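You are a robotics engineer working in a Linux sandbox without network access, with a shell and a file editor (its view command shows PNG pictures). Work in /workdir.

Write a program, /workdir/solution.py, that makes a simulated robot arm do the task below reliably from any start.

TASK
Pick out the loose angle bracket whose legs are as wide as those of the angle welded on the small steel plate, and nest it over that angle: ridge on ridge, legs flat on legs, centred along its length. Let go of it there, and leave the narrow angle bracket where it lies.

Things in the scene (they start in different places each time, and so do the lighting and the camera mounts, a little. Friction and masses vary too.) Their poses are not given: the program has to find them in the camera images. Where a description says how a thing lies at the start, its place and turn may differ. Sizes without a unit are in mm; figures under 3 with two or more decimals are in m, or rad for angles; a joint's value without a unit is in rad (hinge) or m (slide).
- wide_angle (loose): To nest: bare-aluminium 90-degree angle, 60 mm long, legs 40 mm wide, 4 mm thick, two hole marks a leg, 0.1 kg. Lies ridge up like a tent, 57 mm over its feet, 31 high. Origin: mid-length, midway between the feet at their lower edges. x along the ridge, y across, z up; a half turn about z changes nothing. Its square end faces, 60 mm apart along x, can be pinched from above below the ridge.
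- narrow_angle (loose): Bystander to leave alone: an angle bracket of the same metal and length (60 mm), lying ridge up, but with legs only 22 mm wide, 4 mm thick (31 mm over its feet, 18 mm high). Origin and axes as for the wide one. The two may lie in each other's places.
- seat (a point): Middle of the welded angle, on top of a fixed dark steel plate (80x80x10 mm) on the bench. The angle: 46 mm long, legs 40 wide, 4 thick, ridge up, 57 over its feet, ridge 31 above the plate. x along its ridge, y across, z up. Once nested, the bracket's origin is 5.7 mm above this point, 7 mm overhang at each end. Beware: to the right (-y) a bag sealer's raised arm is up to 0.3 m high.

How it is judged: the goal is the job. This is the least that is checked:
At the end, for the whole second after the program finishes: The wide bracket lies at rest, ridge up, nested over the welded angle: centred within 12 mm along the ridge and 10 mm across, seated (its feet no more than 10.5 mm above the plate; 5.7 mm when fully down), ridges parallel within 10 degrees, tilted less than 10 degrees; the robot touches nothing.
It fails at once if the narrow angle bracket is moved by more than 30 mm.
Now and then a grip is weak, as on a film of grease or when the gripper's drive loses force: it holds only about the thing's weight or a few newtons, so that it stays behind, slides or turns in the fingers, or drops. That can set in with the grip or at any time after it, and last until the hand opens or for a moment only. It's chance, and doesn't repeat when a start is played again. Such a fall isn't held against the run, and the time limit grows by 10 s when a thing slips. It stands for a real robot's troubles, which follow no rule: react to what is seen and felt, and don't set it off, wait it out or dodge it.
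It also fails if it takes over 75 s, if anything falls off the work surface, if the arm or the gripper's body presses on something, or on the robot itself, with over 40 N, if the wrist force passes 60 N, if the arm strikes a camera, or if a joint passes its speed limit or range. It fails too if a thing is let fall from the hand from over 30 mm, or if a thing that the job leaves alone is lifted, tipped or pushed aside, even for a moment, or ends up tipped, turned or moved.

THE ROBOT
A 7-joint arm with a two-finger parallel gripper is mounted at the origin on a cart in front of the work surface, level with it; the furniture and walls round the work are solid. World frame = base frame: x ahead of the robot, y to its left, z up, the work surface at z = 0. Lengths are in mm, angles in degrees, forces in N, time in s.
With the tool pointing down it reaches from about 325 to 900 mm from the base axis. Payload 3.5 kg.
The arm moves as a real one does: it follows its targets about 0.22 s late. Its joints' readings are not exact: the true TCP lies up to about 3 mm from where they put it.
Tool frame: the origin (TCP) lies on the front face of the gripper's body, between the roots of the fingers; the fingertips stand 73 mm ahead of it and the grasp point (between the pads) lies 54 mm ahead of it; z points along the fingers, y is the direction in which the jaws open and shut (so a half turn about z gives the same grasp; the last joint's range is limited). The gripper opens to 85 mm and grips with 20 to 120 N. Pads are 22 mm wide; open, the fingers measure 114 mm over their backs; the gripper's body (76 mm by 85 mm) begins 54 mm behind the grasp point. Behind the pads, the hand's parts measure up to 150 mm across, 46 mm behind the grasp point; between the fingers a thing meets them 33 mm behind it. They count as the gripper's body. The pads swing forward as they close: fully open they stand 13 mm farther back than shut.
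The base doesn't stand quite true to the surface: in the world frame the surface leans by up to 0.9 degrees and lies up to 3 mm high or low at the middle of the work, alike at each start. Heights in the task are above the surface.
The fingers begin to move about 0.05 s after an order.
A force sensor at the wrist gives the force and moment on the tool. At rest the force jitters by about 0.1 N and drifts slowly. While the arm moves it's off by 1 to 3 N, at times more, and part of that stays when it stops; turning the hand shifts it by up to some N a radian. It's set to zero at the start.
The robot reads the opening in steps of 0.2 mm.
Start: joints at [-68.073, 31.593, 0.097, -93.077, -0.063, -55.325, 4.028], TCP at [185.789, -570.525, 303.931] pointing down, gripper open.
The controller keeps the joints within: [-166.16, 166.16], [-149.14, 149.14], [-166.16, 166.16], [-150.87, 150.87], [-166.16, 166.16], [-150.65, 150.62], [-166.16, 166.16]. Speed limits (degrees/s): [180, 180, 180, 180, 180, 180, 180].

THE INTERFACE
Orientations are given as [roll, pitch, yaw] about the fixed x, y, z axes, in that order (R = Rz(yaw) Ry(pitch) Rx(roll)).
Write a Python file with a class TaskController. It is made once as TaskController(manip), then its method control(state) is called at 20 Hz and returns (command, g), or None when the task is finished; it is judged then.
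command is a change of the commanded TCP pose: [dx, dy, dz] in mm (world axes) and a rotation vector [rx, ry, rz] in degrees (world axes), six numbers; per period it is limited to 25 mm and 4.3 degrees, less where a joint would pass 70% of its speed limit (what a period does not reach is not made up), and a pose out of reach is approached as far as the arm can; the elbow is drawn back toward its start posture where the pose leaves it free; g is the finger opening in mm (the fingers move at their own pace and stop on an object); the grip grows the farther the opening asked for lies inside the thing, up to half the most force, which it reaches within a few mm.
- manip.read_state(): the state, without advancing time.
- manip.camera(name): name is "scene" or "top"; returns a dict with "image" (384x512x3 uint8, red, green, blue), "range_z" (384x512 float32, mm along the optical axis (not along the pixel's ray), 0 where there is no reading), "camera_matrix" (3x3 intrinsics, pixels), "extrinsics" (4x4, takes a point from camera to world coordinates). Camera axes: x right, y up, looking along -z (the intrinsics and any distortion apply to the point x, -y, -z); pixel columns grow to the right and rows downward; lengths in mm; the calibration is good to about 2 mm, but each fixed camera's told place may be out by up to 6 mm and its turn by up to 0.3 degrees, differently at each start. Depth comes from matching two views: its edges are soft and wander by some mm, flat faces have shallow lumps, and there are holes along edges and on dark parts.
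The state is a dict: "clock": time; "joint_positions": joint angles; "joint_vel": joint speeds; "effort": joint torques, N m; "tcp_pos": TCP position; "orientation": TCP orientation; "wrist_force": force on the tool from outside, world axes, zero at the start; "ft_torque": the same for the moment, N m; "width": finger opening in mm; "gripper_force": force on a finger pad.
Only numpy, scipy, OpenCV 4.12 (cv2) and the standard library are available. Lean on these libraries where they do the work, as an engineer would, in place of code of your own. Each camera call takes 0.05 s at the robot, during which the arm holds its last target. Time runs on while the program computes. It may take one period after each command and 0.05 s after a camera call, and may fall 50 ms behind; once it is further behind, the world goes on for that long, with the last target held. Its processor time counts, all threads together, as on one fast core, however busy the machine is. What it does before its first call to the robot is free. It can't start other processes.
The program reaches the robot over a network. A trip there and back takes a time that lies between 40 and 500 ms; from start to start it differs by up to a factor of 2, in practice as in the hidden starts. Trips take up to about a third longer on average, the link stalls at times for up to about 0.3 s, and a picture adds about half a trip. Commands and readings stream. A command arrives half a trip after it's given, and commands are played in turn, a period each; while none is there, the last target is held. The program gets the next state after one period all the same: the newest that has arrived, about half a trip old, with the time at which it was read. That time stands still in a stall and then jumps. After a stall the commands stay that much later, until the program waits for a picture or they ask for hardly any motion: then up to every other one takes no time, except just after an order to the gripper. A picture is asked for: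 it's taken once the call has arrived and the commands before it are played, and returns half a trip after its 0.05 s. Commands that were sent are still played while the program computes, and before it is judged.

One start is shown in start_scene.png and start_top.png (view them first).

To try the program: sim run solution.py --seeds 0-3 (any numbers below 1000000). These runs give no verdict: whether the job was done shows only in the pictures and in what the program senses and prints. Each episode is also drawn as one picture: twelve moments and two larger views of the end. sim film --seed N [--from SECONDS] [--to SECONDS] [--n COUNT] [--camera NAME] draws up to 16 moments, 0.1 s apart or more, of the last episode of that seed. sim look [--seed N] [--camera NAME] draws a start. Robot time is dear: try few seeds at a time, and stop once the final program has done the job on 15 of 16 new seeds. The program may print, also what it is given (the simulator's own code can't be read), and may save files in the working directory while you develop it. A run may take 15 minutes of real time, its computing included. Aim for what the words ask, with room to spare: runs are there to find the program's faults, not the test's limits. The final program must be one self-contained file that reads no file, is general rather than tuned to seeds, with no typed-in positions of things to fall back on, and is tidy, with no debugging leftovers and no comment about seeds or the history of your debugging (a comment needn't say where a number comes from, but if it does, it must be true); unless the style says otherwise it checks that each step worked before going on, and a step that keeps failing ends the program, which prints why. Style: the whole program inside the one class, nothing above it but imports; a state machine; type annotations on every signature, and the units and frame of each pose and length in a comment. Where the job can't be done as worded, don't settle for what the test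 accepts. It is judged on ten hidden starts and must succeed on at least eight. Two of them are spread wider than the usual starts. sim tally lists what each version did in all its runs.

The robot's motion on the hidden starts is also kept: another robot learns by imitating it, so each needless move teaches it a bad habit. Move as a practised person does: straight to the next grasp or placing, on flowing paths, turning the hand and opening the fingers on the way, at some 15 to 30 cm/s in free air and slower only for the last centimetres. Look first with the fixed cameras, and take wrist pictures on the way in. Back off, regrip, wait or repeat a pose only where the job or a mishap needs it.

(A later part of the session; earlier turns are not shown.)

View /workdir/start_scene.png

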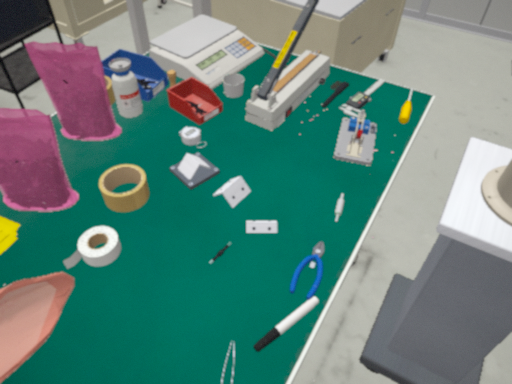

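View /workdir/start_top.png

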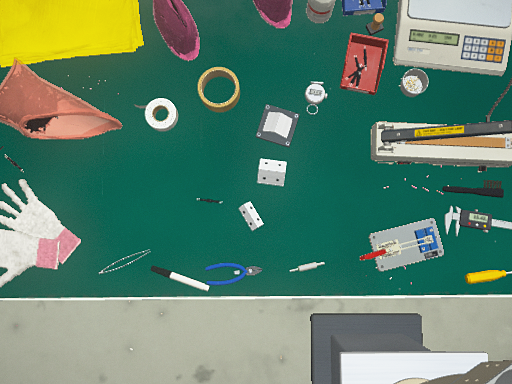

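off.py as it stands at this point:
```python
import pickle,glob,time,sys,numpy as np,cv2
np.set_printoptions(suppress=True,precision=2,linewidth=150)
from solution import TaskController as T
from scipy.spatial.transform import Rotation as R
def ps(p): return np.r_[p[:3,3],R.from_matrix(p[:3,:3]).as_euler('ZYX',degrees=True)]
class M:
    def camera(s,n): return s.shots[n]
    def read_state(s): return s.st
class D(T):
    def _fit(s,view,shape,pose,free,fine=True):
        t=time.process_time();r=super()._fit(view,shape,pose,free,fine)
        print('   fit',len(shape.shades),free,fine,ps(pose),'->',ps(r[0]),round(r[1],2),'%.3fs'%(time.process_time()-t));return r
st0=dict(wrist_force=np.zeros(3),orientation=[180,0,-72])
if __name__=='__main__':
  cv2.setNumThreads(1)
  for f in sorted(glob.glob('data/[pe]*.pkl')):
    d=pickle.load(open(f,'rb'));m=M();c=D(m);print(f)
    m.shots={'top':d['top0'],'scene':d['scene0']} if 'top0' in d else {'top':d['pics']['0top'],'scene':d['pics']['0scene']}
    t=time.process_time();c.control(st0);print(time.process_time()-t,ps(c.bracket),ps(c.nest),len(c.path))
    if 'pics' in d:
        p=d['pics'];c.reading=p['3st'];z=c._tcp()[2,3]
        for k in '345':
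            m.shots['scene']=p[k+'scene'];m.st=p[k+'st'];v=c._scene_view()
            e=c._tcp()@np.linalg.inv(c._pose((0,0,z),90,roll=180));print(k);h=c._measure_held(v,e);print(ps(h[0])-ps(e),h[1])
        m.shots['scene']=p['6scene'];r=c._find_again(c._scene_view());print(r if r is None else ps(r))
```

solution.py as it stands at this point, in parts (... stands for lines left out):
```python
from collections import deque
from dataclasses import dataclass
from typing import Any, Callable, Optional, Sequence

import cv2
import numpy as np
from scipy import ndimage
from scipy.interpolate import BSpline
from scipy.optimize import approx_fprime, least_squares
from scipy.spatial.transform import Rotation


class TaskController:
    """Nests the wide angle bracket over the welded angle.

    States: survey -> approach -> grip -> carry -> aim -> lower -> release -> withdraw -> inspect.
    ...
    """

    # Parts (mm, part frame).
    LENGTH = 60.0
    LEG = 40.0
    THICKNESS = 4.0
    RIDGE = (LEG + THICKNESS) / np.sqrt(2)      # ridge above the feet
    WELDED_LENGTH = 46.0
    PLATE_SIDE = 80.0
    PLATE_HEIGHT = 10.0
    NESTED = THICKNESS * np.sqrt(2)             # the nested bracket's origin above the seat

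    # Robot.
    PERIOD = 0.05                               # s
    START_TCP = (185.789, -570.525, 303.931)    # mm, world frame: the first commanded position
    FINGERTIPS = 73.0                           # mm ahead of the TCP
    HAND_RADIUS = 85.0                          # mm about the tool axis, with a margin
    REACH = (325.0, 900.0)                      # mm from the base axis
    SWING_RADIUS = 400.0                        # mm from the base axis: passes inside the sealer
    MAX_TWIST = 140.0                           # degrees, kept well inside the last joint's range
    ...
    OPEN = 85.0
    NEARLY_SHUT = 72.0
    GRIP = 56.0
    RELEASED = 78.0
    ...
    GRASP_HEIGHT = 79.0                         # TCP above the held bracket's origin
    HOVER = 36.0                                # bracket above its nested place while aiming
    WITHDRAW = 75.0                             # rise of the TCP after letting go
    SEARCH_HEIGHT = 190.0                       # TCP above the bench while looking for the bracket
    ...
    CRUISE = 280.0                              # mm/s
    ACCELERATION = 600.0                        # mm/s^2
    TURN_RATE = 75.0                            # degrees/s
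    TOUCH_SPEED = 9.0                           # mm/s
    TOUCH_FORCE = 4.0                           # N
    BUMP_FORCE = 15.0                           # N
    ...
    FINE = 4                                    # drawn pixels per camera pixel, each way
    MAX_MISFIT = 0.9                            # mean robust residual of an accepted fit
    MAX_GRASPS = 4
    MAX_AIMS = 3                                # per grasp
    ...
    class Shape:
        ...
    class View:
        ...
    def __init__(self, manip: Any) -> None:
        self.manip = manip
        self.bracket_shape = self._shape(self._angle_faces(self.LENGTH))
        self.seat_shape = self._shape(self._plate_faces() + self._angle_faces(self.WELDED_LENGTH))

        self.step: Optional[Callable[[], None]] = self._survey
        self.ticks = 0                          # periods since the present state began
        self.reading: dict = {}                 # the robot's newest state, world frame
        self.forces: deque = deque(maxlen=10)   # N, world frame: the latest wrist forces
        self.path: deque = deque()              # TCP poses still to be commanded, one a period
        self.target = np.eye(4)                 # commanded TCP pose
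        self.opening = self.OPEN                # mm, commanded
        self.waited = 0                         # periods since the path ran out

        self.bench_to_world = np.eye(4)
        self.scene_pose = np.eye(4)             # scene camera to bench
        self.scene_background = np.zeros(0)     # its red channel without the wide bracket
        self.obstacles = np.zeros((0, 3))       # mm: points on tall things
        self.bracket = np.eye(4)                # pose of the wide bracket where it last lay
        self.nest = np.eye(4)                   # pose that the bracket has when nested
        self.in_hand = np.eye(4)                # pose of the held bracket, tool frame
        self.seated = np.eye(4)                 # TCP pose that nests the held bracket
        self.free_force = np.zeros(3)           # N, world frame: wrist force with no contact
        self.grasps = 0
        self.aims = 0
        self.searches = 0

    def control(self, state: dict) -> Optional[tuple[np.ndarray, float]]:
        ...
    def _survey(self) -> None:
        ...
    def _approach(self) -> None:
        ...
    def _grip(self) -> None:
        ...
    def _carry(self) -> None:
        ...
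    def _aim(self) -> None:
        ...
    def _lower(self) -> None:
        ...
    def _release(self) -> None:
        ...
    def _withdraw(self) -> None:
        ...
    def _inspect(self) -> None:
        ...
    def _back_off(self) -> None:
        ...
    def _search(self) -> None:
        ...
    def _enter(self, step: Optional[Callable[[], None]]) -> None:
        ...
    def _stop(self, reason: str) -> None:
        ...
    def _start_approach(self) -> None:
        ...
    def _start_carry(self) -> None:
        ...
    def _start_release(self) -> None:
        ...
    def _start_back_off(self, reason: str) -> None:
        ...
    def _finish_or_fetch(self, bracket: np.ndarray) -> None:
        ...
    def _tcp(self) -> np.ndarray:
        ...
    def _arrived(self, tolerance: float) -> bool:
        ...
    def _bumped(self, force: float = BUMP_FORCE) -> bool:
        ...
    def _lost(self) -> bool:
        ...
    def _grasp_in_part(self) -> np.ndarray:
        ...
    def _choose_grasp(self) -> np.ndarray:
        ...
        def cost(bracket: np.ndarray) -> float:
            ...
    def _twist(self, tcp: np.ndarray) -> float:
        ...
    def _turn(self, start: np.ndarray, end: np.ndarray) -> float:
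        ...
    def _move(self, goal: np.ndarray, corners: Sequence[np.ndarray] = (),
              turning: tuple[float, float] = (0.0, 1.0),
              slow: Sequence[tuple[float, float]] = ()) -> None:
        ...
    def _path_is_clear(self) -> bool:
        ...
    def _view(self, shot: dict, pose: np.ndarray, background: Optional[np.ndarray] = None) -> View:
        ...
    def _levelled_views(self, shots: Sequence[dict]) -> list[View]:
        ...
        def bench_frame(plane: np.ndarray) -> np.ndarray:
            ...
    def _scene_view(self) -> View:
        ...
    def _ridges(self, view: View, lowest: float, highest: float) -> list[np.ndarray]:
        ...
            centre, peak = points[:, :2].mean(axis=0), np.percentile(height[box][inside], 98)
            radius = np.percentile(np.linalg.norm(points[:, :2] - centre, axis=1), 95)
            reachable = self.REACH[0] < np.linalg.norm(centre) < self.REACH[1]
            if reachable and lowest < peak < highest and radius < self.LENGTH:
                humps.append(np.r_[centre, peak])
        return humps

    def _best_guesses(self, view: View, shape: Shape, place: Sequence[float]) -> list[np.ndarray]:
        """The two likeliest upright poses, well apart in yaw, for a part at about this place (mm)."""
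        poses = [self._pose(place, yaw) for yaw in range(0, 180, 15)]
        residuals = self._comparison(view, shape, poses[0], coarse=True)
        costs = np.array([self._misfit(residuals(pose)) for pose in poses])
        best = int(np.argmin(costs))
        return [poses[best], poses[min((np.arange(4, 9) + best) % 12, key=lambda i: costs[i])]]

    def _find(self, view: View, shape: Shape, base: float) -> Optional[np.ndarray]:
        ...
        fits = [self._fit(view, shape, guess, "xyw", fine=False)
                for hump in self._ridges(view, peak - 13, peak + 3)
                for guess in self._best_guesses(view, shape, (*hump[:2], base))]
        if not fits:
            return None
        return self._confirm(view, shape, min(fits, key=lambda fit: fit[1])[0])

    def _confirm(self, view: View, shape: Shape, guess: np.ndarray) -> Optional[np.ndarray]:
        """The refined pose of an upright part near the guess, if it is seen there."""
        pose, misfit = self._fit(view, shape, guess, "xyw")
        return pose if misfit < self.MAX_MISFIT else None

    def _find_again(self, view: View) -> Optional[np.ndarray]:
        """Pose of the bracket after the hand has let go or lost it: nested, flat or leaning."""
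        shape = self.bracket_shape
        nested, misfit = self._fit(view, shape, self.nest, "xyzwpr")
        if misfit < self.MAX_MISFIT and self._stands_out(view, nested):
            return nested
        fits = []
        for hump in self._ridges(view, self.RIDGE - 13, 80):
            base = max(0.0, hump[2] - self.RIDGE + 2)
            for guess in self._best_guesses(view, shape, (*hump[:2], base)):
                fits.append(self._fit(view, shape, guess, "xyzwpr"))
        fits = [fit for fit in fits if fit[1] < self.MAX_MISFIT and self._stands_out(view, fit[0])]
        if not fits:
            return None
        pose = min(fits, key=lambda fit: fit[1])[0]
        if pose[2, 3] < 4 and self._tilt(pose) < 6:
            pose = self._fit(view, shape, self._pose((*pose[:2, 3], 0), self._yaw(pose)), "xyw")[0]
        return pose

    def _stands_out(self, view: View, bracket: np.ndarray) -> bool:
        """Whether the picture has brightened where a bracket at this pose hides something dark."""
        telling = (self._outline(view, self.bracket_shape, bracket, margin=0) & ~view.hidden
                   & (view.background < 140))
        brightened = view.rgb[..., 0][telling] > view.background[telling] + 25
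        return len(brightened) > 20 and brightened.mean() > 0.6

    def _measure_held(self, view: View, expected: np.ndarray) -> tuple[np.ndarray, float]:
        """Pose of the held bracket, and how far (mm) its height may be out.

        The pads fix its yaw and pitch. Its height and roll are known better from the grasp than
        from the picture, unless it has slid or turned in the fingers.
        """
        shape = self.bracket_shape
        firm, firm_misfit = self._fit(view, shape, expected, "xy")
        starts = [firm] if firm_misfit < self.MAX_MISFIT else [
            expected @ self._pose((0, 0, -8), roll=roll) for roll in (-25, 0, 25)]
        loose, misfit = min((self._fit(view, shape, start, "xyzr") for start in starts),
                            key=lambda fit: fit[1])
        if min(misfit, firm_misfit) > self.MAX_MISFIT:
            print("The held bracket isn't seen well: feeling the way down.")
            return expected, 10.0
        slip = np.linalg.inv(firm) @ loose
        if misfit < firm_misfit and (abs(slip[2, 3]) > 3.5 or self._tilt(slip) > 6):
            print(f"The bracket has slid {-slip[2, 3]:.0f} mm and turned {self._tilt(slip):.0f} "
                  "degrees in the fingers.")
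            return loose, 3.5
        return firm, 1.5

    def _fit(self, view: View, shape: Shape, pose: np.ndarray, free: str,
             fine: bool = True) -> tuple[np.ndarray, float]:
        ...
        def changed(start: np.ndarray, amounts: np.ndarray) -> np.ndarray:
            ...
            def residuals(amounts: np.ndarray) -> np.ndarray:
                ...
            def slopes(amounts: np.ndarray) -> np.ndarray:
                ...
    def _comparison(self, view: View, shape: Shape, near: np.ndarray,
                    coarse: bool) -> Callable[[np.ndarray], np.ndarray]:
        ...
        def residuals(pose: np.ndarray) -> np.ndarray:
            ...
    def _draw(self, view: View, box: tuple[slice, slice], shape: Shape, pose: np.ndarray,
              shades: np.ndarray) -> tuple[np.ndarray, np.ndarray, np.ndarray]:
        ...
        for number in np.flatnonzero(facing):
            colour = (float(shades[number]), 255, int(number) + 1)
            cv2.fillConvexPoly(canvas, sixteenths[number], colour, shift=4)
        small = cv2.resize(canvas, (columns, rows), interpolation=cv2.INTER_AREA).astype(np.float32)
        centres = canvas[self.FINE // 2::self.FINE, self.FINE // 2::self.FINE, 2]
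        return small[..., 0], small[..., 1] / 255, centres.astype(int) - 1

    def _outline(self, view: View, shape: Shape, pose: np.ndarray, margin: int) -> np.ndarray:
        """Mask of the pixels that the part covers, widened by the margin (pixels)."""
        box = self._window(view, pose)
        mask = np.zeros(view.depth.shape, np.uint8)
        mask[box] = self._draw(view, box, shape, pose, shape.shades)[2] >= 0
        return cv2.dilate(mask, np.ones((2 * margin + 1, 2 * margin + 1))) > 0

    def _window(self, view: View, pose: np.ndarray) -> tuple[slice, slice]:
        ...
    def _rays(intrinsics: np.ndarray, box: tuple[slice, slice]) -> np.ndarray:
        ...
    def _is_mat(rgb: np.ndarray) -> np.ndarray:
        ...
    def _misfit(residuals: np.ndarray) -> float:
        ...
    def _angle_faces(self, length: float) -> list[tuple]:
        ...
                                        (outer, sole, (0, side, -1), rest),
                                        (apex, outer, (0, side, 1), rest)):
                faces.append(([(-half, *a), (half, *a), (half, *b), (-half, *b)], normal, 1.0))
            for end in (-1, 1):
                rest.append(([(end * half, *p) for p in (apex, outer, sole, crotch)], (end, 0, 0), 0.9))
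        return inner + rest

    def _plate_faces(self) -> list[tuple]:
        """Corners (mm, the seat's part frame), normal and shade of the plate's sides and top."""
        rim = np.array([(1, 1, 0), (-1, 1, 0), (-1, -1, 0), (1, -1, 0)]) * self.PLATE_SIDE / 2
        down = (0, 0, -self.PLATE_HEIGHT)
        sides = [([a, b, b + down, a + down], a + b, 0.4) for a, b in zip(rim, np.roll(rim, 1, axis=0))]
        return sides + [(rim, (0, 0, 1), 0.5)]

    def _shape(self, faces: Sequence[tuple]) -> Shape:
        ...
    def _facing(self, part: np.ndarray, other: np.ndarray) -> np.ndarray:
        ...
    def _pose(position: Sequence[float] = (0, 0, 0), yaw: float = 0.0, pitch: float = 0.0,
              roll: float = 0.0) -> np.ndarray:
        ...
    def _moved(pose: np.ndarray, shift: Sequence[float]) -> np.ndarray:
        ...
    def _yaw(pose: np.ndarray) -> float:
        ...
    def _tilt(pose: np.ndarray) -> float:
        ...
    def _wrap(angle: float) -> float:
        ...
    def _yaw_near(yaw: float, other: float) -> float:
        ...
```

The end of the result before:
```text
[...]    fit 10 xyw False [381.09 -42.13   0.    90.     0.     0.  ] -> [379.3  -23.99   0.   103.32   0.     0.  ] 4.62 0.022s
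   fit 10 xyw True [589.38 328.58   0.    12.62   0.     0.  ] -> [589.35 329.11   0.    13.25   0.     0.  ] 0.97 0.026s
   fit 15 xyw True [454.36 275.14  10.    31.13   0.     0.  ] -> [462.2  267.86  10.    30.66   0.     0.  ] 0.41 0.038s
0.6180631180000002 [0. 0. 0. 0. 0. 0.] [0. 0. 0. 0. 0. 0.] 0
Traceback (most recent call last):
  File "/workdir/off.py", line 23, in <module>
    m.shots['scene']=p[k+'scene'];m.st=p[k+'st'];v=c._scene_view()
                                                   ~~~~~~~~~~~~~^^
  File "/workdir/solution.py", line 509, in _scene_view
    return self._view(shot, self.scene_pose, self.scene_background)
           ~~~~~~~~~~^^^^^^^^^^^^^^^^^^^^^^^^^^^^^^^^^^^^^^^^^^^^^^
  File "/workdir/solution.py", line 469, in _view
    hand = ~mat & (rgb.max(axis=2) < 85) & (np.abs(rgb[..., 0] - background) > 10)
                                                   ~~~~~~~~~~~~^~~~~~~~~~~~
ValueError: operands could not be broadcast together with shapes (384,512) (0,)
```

```bash
cd /workdir; cat > hole.py <<'E'
from off import *
acc=[];tiles=[]
for f in sorted(glob.glob('data/[pe]*.pkl')):
    d=pickle.load(open(f,'rb'));m=M();c=T(m);c.MAX_MISFIT=2
    shots=[d['top0'],d['scene0']] if 'top0' in d else [d['pics']['0top'],d['pics']['0scene']]
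    top,sc=c._levelled_views(shots);p=c._find(top,c.bracket_shape,0);q=c._confirm(sc,c.bracket_shape,p);row=[]
    for v,P in((top,p),(sc,q)):
        for side in(-1,1):
            s,x=np.mgrid[-5:45:.2,-35:35:.2]
            pts=np.stack([x,side*s/2**.5,c.RIDGE-s/2**.5,np.ones_like(x)],-1)@(np.linalg.inv(v.pose)@P).T
            uv=(pts[...,:3]/pts[...,2:3]@v.intrinsics.T).astype(np.float32)
            im=cv2.remap(v.rgb,uv[...,0],uv[...,1],cv2.INTER_LINEAR).astype(np.uint8).copy()
            cv2.rectangle(im,(25,25),(325,225),(255,0,0))
            for xx in(-15,15): cv2.drawMarker(im,(175+5*xx,125),(255,255,0))
            row.append(im[...,::-1])
    tiles.append(np.hstack(row))
cv2.imwrite('a.png',np.vstack(tiles))
E
python3 hole.py
```

View /workdir/a.png

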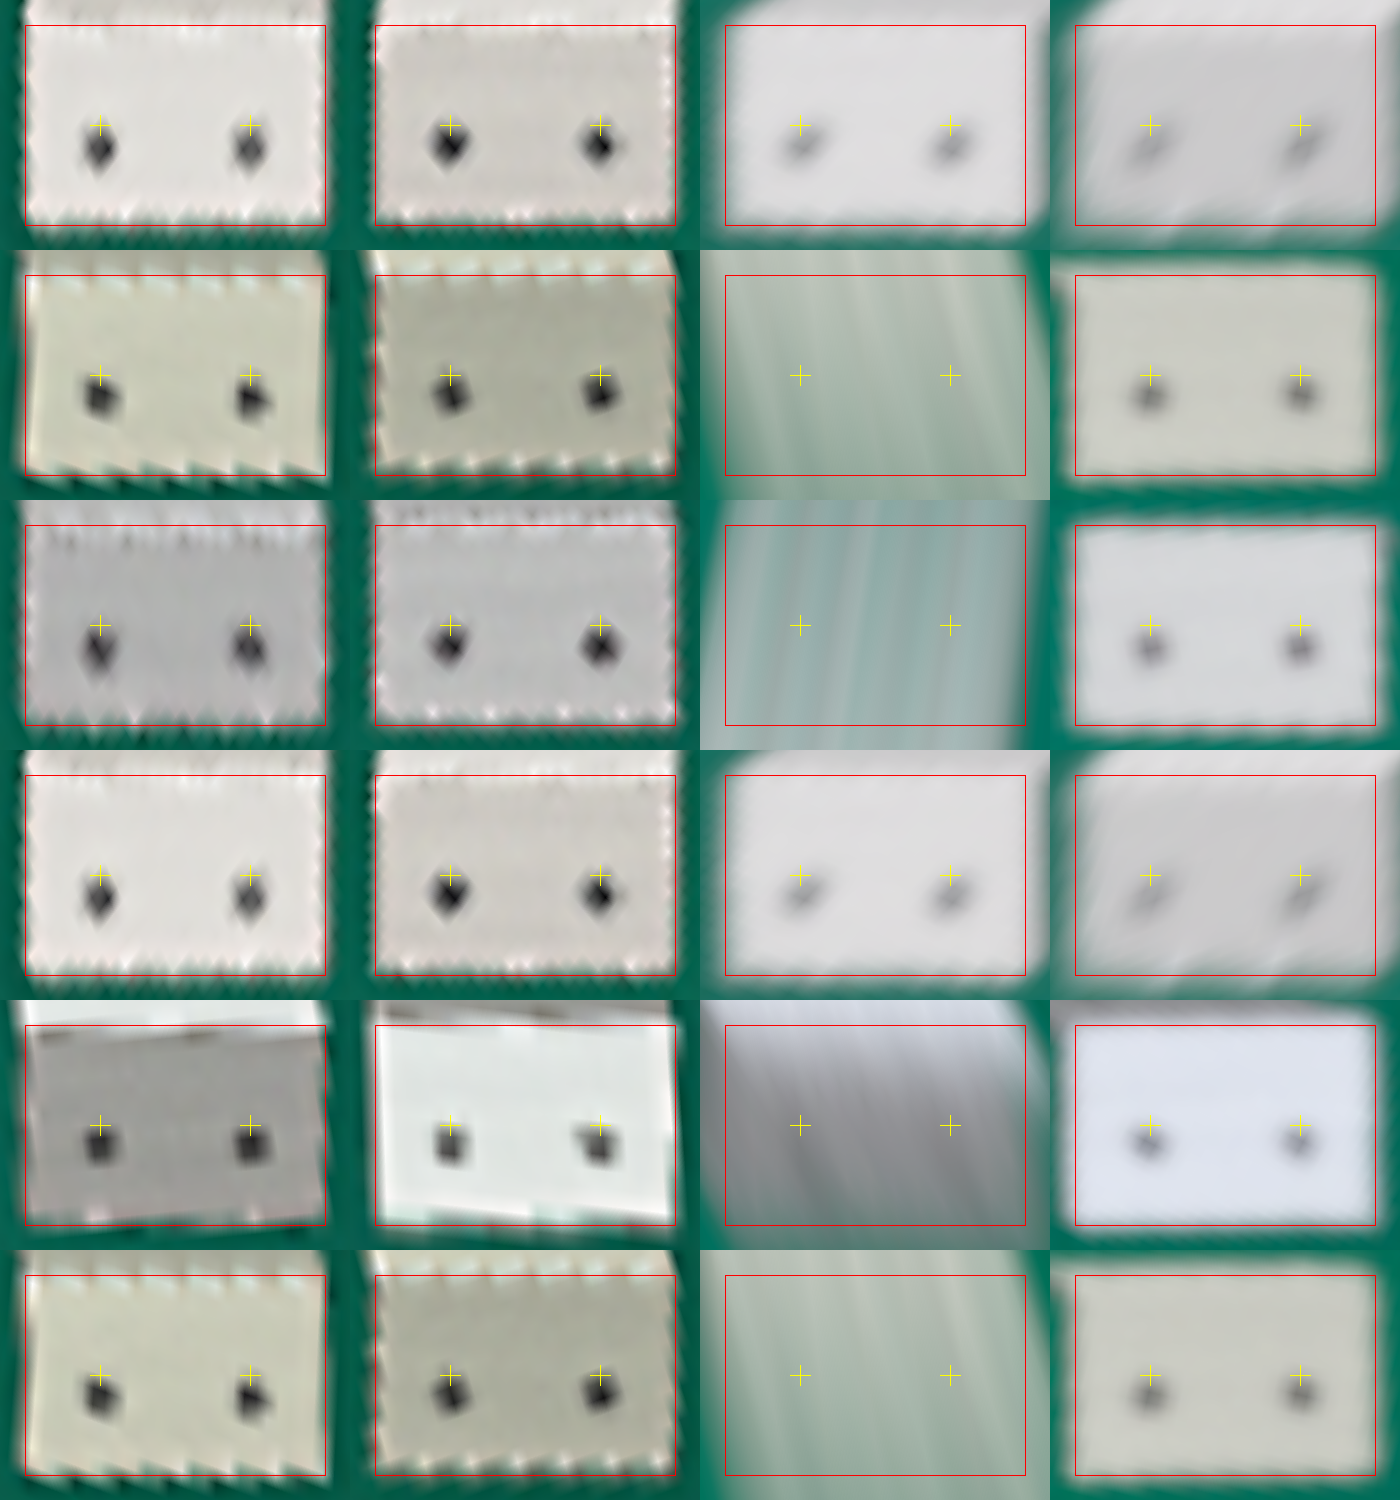

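```bash
cd /workdir; python3 - <<'E'
s=open('solution.py').read()
def rep(a,b):
    global s
    assert s.count(a)==1,a
    s=s.replace(a,b)
def between(a,b,new):
    global s
    i=s.index(a);j=s.index(b,i);s=s[:i]+new+s[j:]
rep("from scipy.optimize import approx_fprime, least_squares\n","")
rep("self._shape(self._angle_faces(self.LENGTH))","self._shape(self._angle_faces(self.LENGTH) + self._mark_faces())")
rep("    WELDED_LENGTH = 46.0\n","    MARK = (15.0, 24.0, 4.5)                    # hole marks: from mid-length, from the ridge, size\n    WELDED_LENGTH = 46.0\n")
rep("    def _plate_faces(",'''    def _mark_faces(self) -> list[tuple]:
        """Corners (mm, part frame), normal and shade of the wide bracket's hole marks."""
        along, down, size = self.MARK
        square = np.array([(1, 1), (-1, 1), (-1, -1), (1, -1)]) * size / 2
        return [([(x, side * s / np.sqrt(2), self.RIDGE - s / np.sqrt(2))
                  for x, s in square + (end * along, down)], (0, side, 1), 0.15)
                for side in (-1, 1) for end in (-1, 1)]

    def _plate_faces(''')
between("    def _best_guesses(","    def _confirm(",'''    def _guesses(self, view: View, shape: Shape, places: Sequence[Sequence[float]],
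                 count: int) -> list[np.ndarray]:
        """The likeliest upright poses for a part at one of these places (mm)."""
        ranked = []
        for place in places:
            poses = [self._pose(place, yaw) for yaw in range(0, 180, 15)]
            compare = self._comparison(view, shape, poses[0], coarse=True)
            costs = np.array([self._misfit(compare(pose)) for pose in poses])
            dips = np.flatnonzero((costs <= np.roll(costs, 1)) & (costs <= np.roll(costs, -1)))
            ranked += [(costs[i], poses[i]) for i in dips]
        return [pose for _, pose in sorted(ranked, key=lambda entry: entry[0])[:count]]

    def _find(self, view: View, shape: Shape, base: float) -> Optional[np.ndarray]:
        """Pose of a part that stands ridge up with its origin this high (mm), if it is seen."""
        peak = base + self.RIDGE
        places = [(*hump[:2], base) for hump in self._ridges(view, peak - 13, peak + 3)]
        fits = [self._fit(view, shape, guess, "xyw") for guess in self._guesses(view, shape, places, 3)]
        pose, misfit = min(fits, key=lambda fit: fit[1], default=(None, np.inf))
        return pose if misfit < self.MAX_MISFIT else None

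''')
between("        fits = []\n        for hump","        fits = [fit for fit in fits if",'''        places = [(*hump[:2], max(0.0, hump[2] - self.RIDGE + 2))
                  for hump in self._ridges(view, self.RIDGE - 13, 80)]
        fits = [self._fit(view, shape, guess, "xyzwpr") for guess in self._guesses(view, shape, places, 4)]
''')
between("    def _stands_out(","    def _measure_held(",'''    def _stands_out(self, view: View, bracket: np.ndarray) -> bool:
        """Whether a bracket at this pose explains the picture far better than the background alone."""
        box = self._window(view, bracket)
        red, background = view.rgb[box][..., 0], view.background[box]
        shades = self._shades(view, box, self.bracket_shape, bracket)
        drawn, faces = self._paint(view, box, self.bracket_shape, bracket, shades)
        telling = (np.abs(drawn - background) > 40) & ~view.hidden[box]
        agrees = np.abs(red - drawn) < np.abs(red - background)
        return telling.sum() > 25 and agrees[telling].mean() > 0.8

''')
s=s.replace("drawn, faces = self._paint(view, box, self.bracket_shape, bracket, shades)","drawn = self._paint(view, box, self.bracket_shape, bracket, shades)[0]")
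between("    def _fit(","    def _outline(",'''    def _fit(self, view: View, shape: Shape, pose: np.ndarray, free: str) -> tuple[np.ndarray, float]:
        """Moves a drawing of the part until it matches the picture; gives its pose and misfit.

        free names what may change, in the part frame: x, y, z, yaw (w), pitch (p), roll (r).
        The drawing is made of whole pixels, so the slopes are taken over wide steps.
        """
        axes = np.eye(6)[["xyzwpr".index(name) for name in free]] * (1, 1, 1, 2, 2, 2)

        def changed(start: np.ndarray, change: np.ndarray) -> np.ndarray:
            return start @ self._pose(change[:3], *change[3:])

        for coarse, step, rounds in ((True, 2.0, 3), (True, 1.5, 3), (False, 0.7, 3)):
            compare = self._comparison(view, shape, pose, coarse)
            for _ in range(rounds):
                residuals = compare(pose)
                slopes = np.stack([compare(changed(pose, step * axis)) - compare(changed(pose, -step * axis))
                                   for axis in axes], axis=1) / (2 * step)
                weighted = slopes / np.sqrt(1 + residuals ** 2)[:, None]
                amounts = -np.linalg.solve(weighted.T @ slopes + 0.1 * np.eye(len(axes)),
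                                           weighted.T @ residuals)
                pose = changed(pose, np.clip(amounts, -3 * step, 3 * step) @ axes)
                if np.abs(amounts).max() < 0.25 * step:
                    break
        return pose, self._misfit(self._comparison(view, shape, pose, coarse=False)(pose))

    def _comparison(self, view: View, shape: Shape, near: np.ndarray,
                    coarse: bool) -> Callable[[np.ndarray], np.ndarray]:
        """A function of the part's pose: the differences of its drawing from the picture.

        They are in brightness, on the part and round it, and in depth, on its faces. A coarse
        comparison is blurred and takes in more pixels, so that it works from farther off.
        """
        box = self._window(view, near)
        red, usable = view.rgb[box][..., 0], ~view.hidden[box]
        face = self._paint(view, box, shape, near, shape.shades)[1]
        covered = (face >= 0).astype(np.uint8)
        if np.count_nonzero(covered * usable) < 30:
            return lambda pose: np.full(1, 1e3)
        shades = self._shades(view, box, shape, near, by_face=not coarse)
        around = (cv2.dilate(covered, np.ones((15, 15) if coarse else (7, 7))) > 0) & usable
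        inner = (cv2.erode(covered * usable, np.ones((5, 5))) > 0) & (view.depth[box] > 0)
        rays = self._rays(view.intrinsics, box)[inner]
        to_camera = np.linalg.inv(view.pose)

        def residuals(pose: np.ndarray) -> np.ndarray:
            drawn, faces = self._paint(view, box, shape, pose, shades)
            brightness = cv2.GaussianBlur((drawn - red) * usable, (0, 0), 2.0 if coarse else 0.7)
            part = to_camera @ pose
            normals = shape.normals @ part[:3, :3].T
            offsets = np.sum(normals * (shape.corners[:, 0] @ part[:3, :3].T + part[:3, 3]), axis=1)
            hit = np.where(faces[inner] >= 0, faces[inner], face[inner])
            depth = offsets[hit] / np.minimum(np.sum(normals[hit] * rays, axis=1), -1e-3)
            return np.r_[brightness[around] / 20, np.clip(depth - view.depth[box][inner], -25, 25) / 5]

        return residuals

    def _shades(self, view: View, box: tuple[slice, slice], shape: Shape, pose: np.ndarray,
                by_face: bool = True) -> np.ndarray:
        """Brightness of each face, read off the picture for the whole part or face by face."""
        red = view.rgb[box][..., 0]
        face = np.where(view.hidden[box], -1, self._paint(view, box, shape, pose, shape.shades)[1])
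        shades = shape.shades * max(np.percentile(np.r_[red[face >= 0], 0], 85), 120)
        for number in np.unique(face[face >= 0]) if by_face else ():
            on_face = ndimage.binary_erosion(face == number)
            if on_face.sum() >= 6:
                shades[number] = max(np.median(red[on_face]), 0.55 * shades[number])
        return shades

    def _paint(self, view: View, box: tuple[slice, slice], shape: Shape, pose: np.ndarray,
               shades: np.ndarray) -> tuple[np.ndarray, np.ndarray]:
        """The part drawn on the background: each pixel's brightness, and its face (or -1)."""
        part = np.linalg.inv(view.pose) @ pose
        corners = shape.corners @ part[:3, :3].T + part[:3, 3]
        facing = np.sum(shape.normals @ part[:3, :3].T * corners[:, 0], axis=1) < 0
        pixels = (corners / corners[..., 2:] @ view.intrinsics.T)[..., :2] - (box[1].start, box[0].start)
        sixteenths = np.round(((pixels + 0.5) * self.FINE - 0.5) * 16).astype(np.int32)
        rows, columns = view.background[box].shape
        canvas = np.zeros((rows * self.FINE, columns * self.FINE, 3), np.uint8)
        for number in np.flatnonzero(facing):
            colour = (float(shades[number]), 255, int(number) + 1)      # brightness, cover, face
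            cv2.fillConvexPoly(canvas, sixteenths[number], colour, shift=4)
        small = cv2.resize(canvas, (columns, rows), interpolation=cv2.INTER_AREA)
        small = cv2.GaussianBlur(small.astype(np.float32), (0, 0), 0.7)
        centres = canvas[self.FINE // 2::self.FINE, self.FINE // 2::self.FINE, 2]
        return small[..., 0] + (1 - small[..., 1] / 255) * view.background[box], centres.astype(int) - 1

''')
rep("self._draw(view, box, shape, pose, shape.shades)[2] >= 0","self._paint(view, box, shape, pose, shape.shades)[1] >= 0")
open('solution.py','w').write(s)
s=open('off.py').read().replace(",fine=True","").replace(",free,fine",",free")
open('off.py','w').write(s)
E
OMP_NUM_THREADS=1 python3 off.py
```

```text
data/e_555.pkl
   fit 15 xyw [429.36 220.11  10.   150.     0.     0.  ] -> [428.   219.4   10.   146.44   0.     0.  ] 0.4 0.019s
   fit 15 xyw [429.36 220.11  10.    60.     0.     0.  ] -> [428.09 219.58  10.    56.58   0.     0.  ] 0.9 0.022s
   fit 15 xyw [686.55 239.99  10.    15.     0.     0.  ] -> [687.39 239.27  10.    13.54   0.     0.  ] 2.71 0.020s
   fit 14 xyw [554.53 390.38   0.   135.     0.     0.  ] -> [555.89 394.11   0.   139.3    0.     0.  ] 0.4 0.023s
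   fit 14 xyw [554.53 390.38   0.    45.     0.     0.  ] -> [555.83 392.91   0.    48.91   0.     0.  ] 1.6 0.020s
   fit 14 xyw [687.4  243.16   0.    15.     0.     0.  ] -> [686.11 241.65   0.    12.01   0.     0.  ] 3.44 0.015s
   fit 15 xyw [428.   219.4   10.   146.44   0.     0.  ] -> [420.21 217.57  10.   146.54   0.     0.  ] 0.23 0.017s
   fit 14 xyw [555.89 394.11   0.   139.3    0.     0.  ] -> [547.48 392.5    0.   139.98   0.     0.  ] 0.22 0.016s
0.31809365300000003 [551.84 393.25   0.   139.3    0.     0.  ] [424.26 218.43  15.66 146.49   0.     0.  ] 94
3
   fit 14 xy [556.06 393.36   0.01 -40.71   0.02  -0.67] -> [556.   390.02   0.03 -40.71   0.02  -0.67] 0.7 0.015s
   fit 14 xyzr [556.   390.02   0.03 -40.71   0.02  -0.67] -> [555.05 390.89   1.82 -40.71   0.02  -1.75] 0.66 0.024s
[-0.06 -3.34  0.03  0.    0.    0.  ] 1.5
4
   fit 14 xy [ 428.12  220.23   57.21 -123.52   -0.73   -0.13] -> [ 425.99  218.89   57.24 -123.52   -0.73   -0.13] 0.48 0.017s
   fit 14 xyzr [ 425.99  218.89   57.24 -123.52   -0.73   -0.13] -> [ 426.44  217.55   55.99 -123.52   -0.73    4.24] 0.41 0.025s
[-2.13 -1.34  0.03  0.    0.    0.  ] 1.5
5
   fit 14 xy [ 427.61  220.04   38.16 -123.52   -0.75   -0.16] -> [ 424.95  218.86   38.2  -123.52   -0.75   -0.16] 0.29 0.016s
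   fit 14 xyzr [ 424.95  218.86   38.2  -123.52   -0.75   -0.16] -> [ 425.14  217.84   36.92 -123.52   -0.75    1.33] 0.26 0.020s
[-2.66 -1.19  0.04  0.    0.    0.  ] 1.5
   fit 14 xyzwpr [424.26 218.43  15.66 146.49   0.     0.  ] -> [418.77 223.07  11.3  141.9  -18.4   -5.2 ] 0.31 0.041s
   fit 14 xyzwpr [478.52 288.89   0.    60.     0.     0.  ] -> [480.96 281.88   0.55  48.86   3.41  -5.17] 0.39 0.033s
   fit 14 xyzwpr [478.52 288.89   0.   135.     0.     0.  ] -> [474.77 284.67  -2.1  130.43   7.19   9.31] 2.6 0.042s
[480.96 281.88   0.55  48.86   3.41  -5.17]
data/e_589.pkl
   fit 15 xyw [454.1  271.18  10.    30.     0.     0.  ] -> [454.32 275.06  10.    30.9    0.     0.  ] 0.45 0.018s
   fit 15 xyw [454.1  271.18  10.   120.     0.     0.  ] -> [454.57 274.84  10.   120.68   0.     0.  ] 0.89 0.018s
   fit 15 xyw [710.26 514.97  10.    15.     0.     0.  ] -> [715.06 516.04  10.    15.48   0.     0.  ] 3.84 0.023s
   fit 14 xyw [585.47 329.45   0.    15.     0.     0.  ] -> [589.37 329.06   0.    13.07   0.     0.  ] 0.55 0.018s
   fit 14 xyw [585.47 329.45   0.   105.     0.     0.  ] -> [590.71 329.45   0.   103.71   0.     0.  ] 1.68 0.016s
   fit 14 xyw [703.95 224.44   0.    75.     0.     0.  ] -> [704.16 223.35   0.    74.09   0.     0.  ] 3.16 0.016s
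   fit 15 xyw [454.32 275.06  10.    30.9    0.     0.  ] -> [461.99 267.73  10.    30.42   0.     0.  ] 0.31 0.023s
   fit 14 xyw [589.37 329.06   0.    13.07   0.     0.  ] -> [597.45 321.57   0.    13.     0.     0.  ] 0.36 0.018s
0.2952322620000001 [593.3  325.36   0.    13.07   0.     0.  ] [458.06 271.43  15.66  30.66   0.     0.  ] 91
3
   fit 14 xy [589.64 329.51   0.01  12.78   0.63  -0.35] -> [593.45 325.75   0.    12.78   0.63  -0.35] 0.46 0.012s
   fit 14 xyzr [593.45 325.75   0.    12.78   0.63  -0.35] -> [593.27 325.76   0.95  12.78   0.63  -3.54] 0.33 0.016s
[ 3.81 -3.76 -0.    0.    0.    0.  ] 1.5
4
   fit 14 xy [454.79 276.28  56.31 -59.15  -0.14  -0.77] -> [451.87 272.99  56.37 -59.15  -0.14  -0.77] 0.57 0.015s
   fit 14 xyzr [451.87 272.99  56.37 -59.15  -0.14  -0.77] -> [450.35 276.35  59.48 -59.15  -0.14  -1.91] 0.5 0.025s
[-2.92 -3.29  0.06  0.    0.    0.  ] 1.5
5
   fit 14 xy [455.17 275.82  38.75 -59.14  -0.18  -0.75] -> [453.08 273.22  38.8  -59.14  -0.18  -0.75] 0.22 0.018s
   fit 14 xyzr [453.08 273.22  38.8  -59.14  -0.18  -0.75] -> [452.14 275.14  40.82 -59.14  -0.18  -0.86] 0.2 0.027s
[-2.09 -2.59  0.04  0.    0.    0.  ] 1.5
   fit 14 xyzwpr [458.06 271.43  15.66  30.66   0.     0.  ] -> [456.37 275.14   5.21  15.9  -12.51   4.99] 1.22 0.045s
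   fit 14 xyzwpr [408.9  329.97   0.   120.     0.     0.  ] -> [407.54 328.03   0.93 120.43   0.26   1.15] 0.53 0.026s
   fit 14 xyzwpr [408.9  329.97   0.    30.     0.     0.  ] -> [411.91 322.5    1.55  28.45   2.17  -2.1 ] 2.36 0.046s
   fit 14 xyw [407.54 328.03   0.   120.43   0.     0.  ] -> [407.75 327.38   0.   120.5    0.     0.  ] 0.53 0.017s
[407.75 327.38   0.   120.5    0.     0.  ]
data/p0_866.pkl
   fit 15 xyw [523.41 175.08  10.     0.     0.     0.  ] -> [524.94 174.62  10.     5.96   0.     0.  ] 0.39 0.015s
   fit 15 xyw [523.41 175.08  10.    90.     0.     0.  ] -> [524.94 174.75  10.    95.66   0.     0.  ] 0.82 0.017s
   fit 15 xyw [709.26 525.41  10.    15.     0.     0.  ] -> [713.46 529.11  10.    16.91   0.     0.  ] 3.96 0.022s
   fit 14 xyw [623.73 282.82   0.    45.     0.     0.  ] -> [624.64 282.29   0.    51.     0.     0.  ] 0.26 0.017s
   fit 14 xyw [623.73 282.82   0.   135.     0.     0.  ] -> [624.03 284.06   0.   140.52   0.     0.  ] 1.34 0.021s
   fit 14 xyw [417.27 342.74   0.     0.     0.     0.  ] -> [417.78 339.94   0.     1.32   0.     0.  ] 2.83 0.017s
   fit 15 xyw [524.94 174.62  10.     5.96   0.     0.  ] -> [525.95 182.27  10.     6.21   0.     0.  ] 0.23 0.019s
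   fit 14 xyw [624.64 282.29   0.    51.     0.     0.  ] -> [624.67 288.92   0.    50.27   0.     0.  ] 0.47 0.017s
0.28607212999999976 [624.89 285.86   0.    51.     0.     0.  ] [525.69 178.7   15.66   6.09   0.     0.  ] 90
data/p1_862.pkl
   fit 15 xyw [429.36 220.11  10.   150.     0.     0.  ] -> [428.   219.4   10.   146.44   0.     0.  ] 0.4 0.017s
   fit 15 xyw [429.36 220.11  10.    60.     0.     0.  ] -> [428.09 219.58  10.    56.58   0.     0.  ] 0.9 0.019s
   fit 15 xyw [686.55 239.99  10.    15.     0.     0.  ] -> [687.39 239.27  10.    13.54   0.     0.  ] 2.71 0.016s
   fit 14 xyw [554.53 390.38   0.   135.     0.     0.  ] -> [555.89 394.11   0.   139.3    0.     0.  ] 0.4 0.017s
   fit 14 xyw [554.53 390.38   0.    45.     0.     0.  ] -> [555.83 392.91   0.    48.91   0.     0.  ] 1.6 0.020s
   fit 14 xyw [687.4  243.16   0.    15.     0.     0.  ] -> [686.11 241.65   0.    12.01   0.     0.  ] 3.44 0.017s
   fit 15 xyw [428.   219.4   10.   146.44   0.     0.  ] -> [420.21 217.57  10.   146.54   0.     0.  ] 0.23 0.018s
   fit 14 xyw [555.89 394.11   0.   139.3    0.     0.  ] -> [547.48 392.5    0.   139.98   0.     0.  ] 0.22 0.018s
0.2779517770000002 [551.84 393.25   0.   139.3    0.     0.  ] [424.26 218.43  15.66 146.49   0.     0.  ] 94
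data/p2_865.pkl
   fit 15 xyw [525.26 218.98  10.   150.     0.     0.  ] -> [530.12 221.42  10.   151.92   0.     0.  ] 0.51 0.019s
   fit 15 xyw [525.26 218.98  10.    60.     0.     0.  ] -> [530.25 222.08  10.    62.2    0.     0.  ] 1.25 0.016s
   fit 15 xyw [710.53 523.19  10.    15.     0.     0.  ] -> [712.92 525.49  10.    16.96   0.     0.  ] 3.91 0.019s
   fit 14 xyw [561.47 367.7    0.     0.     0.     0.  ] -> [560.66 368.3    0.    -5.8    0.     0.  ] 0.45 0.015s
   fit 14 xyw [561.47 367.7    0.    90.     0.     0.  ] -> [561.89 368.89   0.    85.6    0.     0.  ] 2.25 0.015s
   fit 14 xyw [680.88 191.92   0.   105.     0.     0.  ] -> [681.78 193.26   0.   111.95   0.     0.  ] 3.12 0.017s
   fit 15 xyw [530.12 221.42  10.   151.92   0.     0.  ] -> [527.31 221.15  10.   152.24   0.     0.  ] 0.33 0.017s
   fit 14 xyw [560.66 368.3    0.    -5.8    0.     0.  ] -> [557.28 369.98   0.    -4.16   0.     0.  ] 0.3 0.018s
0.2590179990000001 [559.12 368.65   0.    -5.8    0.     0.  ] [528.86 220.79  15.66 152.08   0.     0.  ] 93
data/p3_864.pkl
   fit 15 xyw [454.1  271.18  10.    30.     0.     0.  ] -> [454.32 275.06  10.    30.9    0.     0.  ] 0.45 0.017s
   fit 15 xyw [454.1  271.18  10.   120.     0.     0.  ] -> [454.57 274.84  10.   120.68   0.     0.  ] 0.89 0.018s
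   fit 15 xyw [710.26 514.97  10.    15.     0.     0.  ] -> [715.06 516.04  10.    15.48   0.     0.  ] 3.84 0.022s
   fit 14 xyw [585.47 329.45   0.    15.     0.     0.  ] -> [589.37 329.06   0.    13.07   0.     0.  ] 0.55 0.016s
   fit 14 xyw [585.47 329.45   0.   105.     0.     0.  ] -> [590.71 329.45   0.   103.71   0.     0.  ] 1.68 0.014s
   fit 14 xyw [703.95 224.44   0.    75.     0.     0.  ] -> [704.16 223.35   0.    74.09   0.     0.  ] 3.16 0.014s
   fit 15 xyw [454.32 275.06  10.    30.9    0.     0.  ] -> [461.99 267.73  10.    30.42   0.     0.  ] 0.31 0.020s
   fit 14 xyw [589.37 329.06   0.    13.07   0.     0.  ] -> [597.45 321.57   0.    13.     0.     0.  ] 0.36 0.015s
0.26459358200000027 [593.3  325.36   0.    13.07   0.     0.  ] [458.06 271.43  15.66  30.66   0.     0.  ] 91
```

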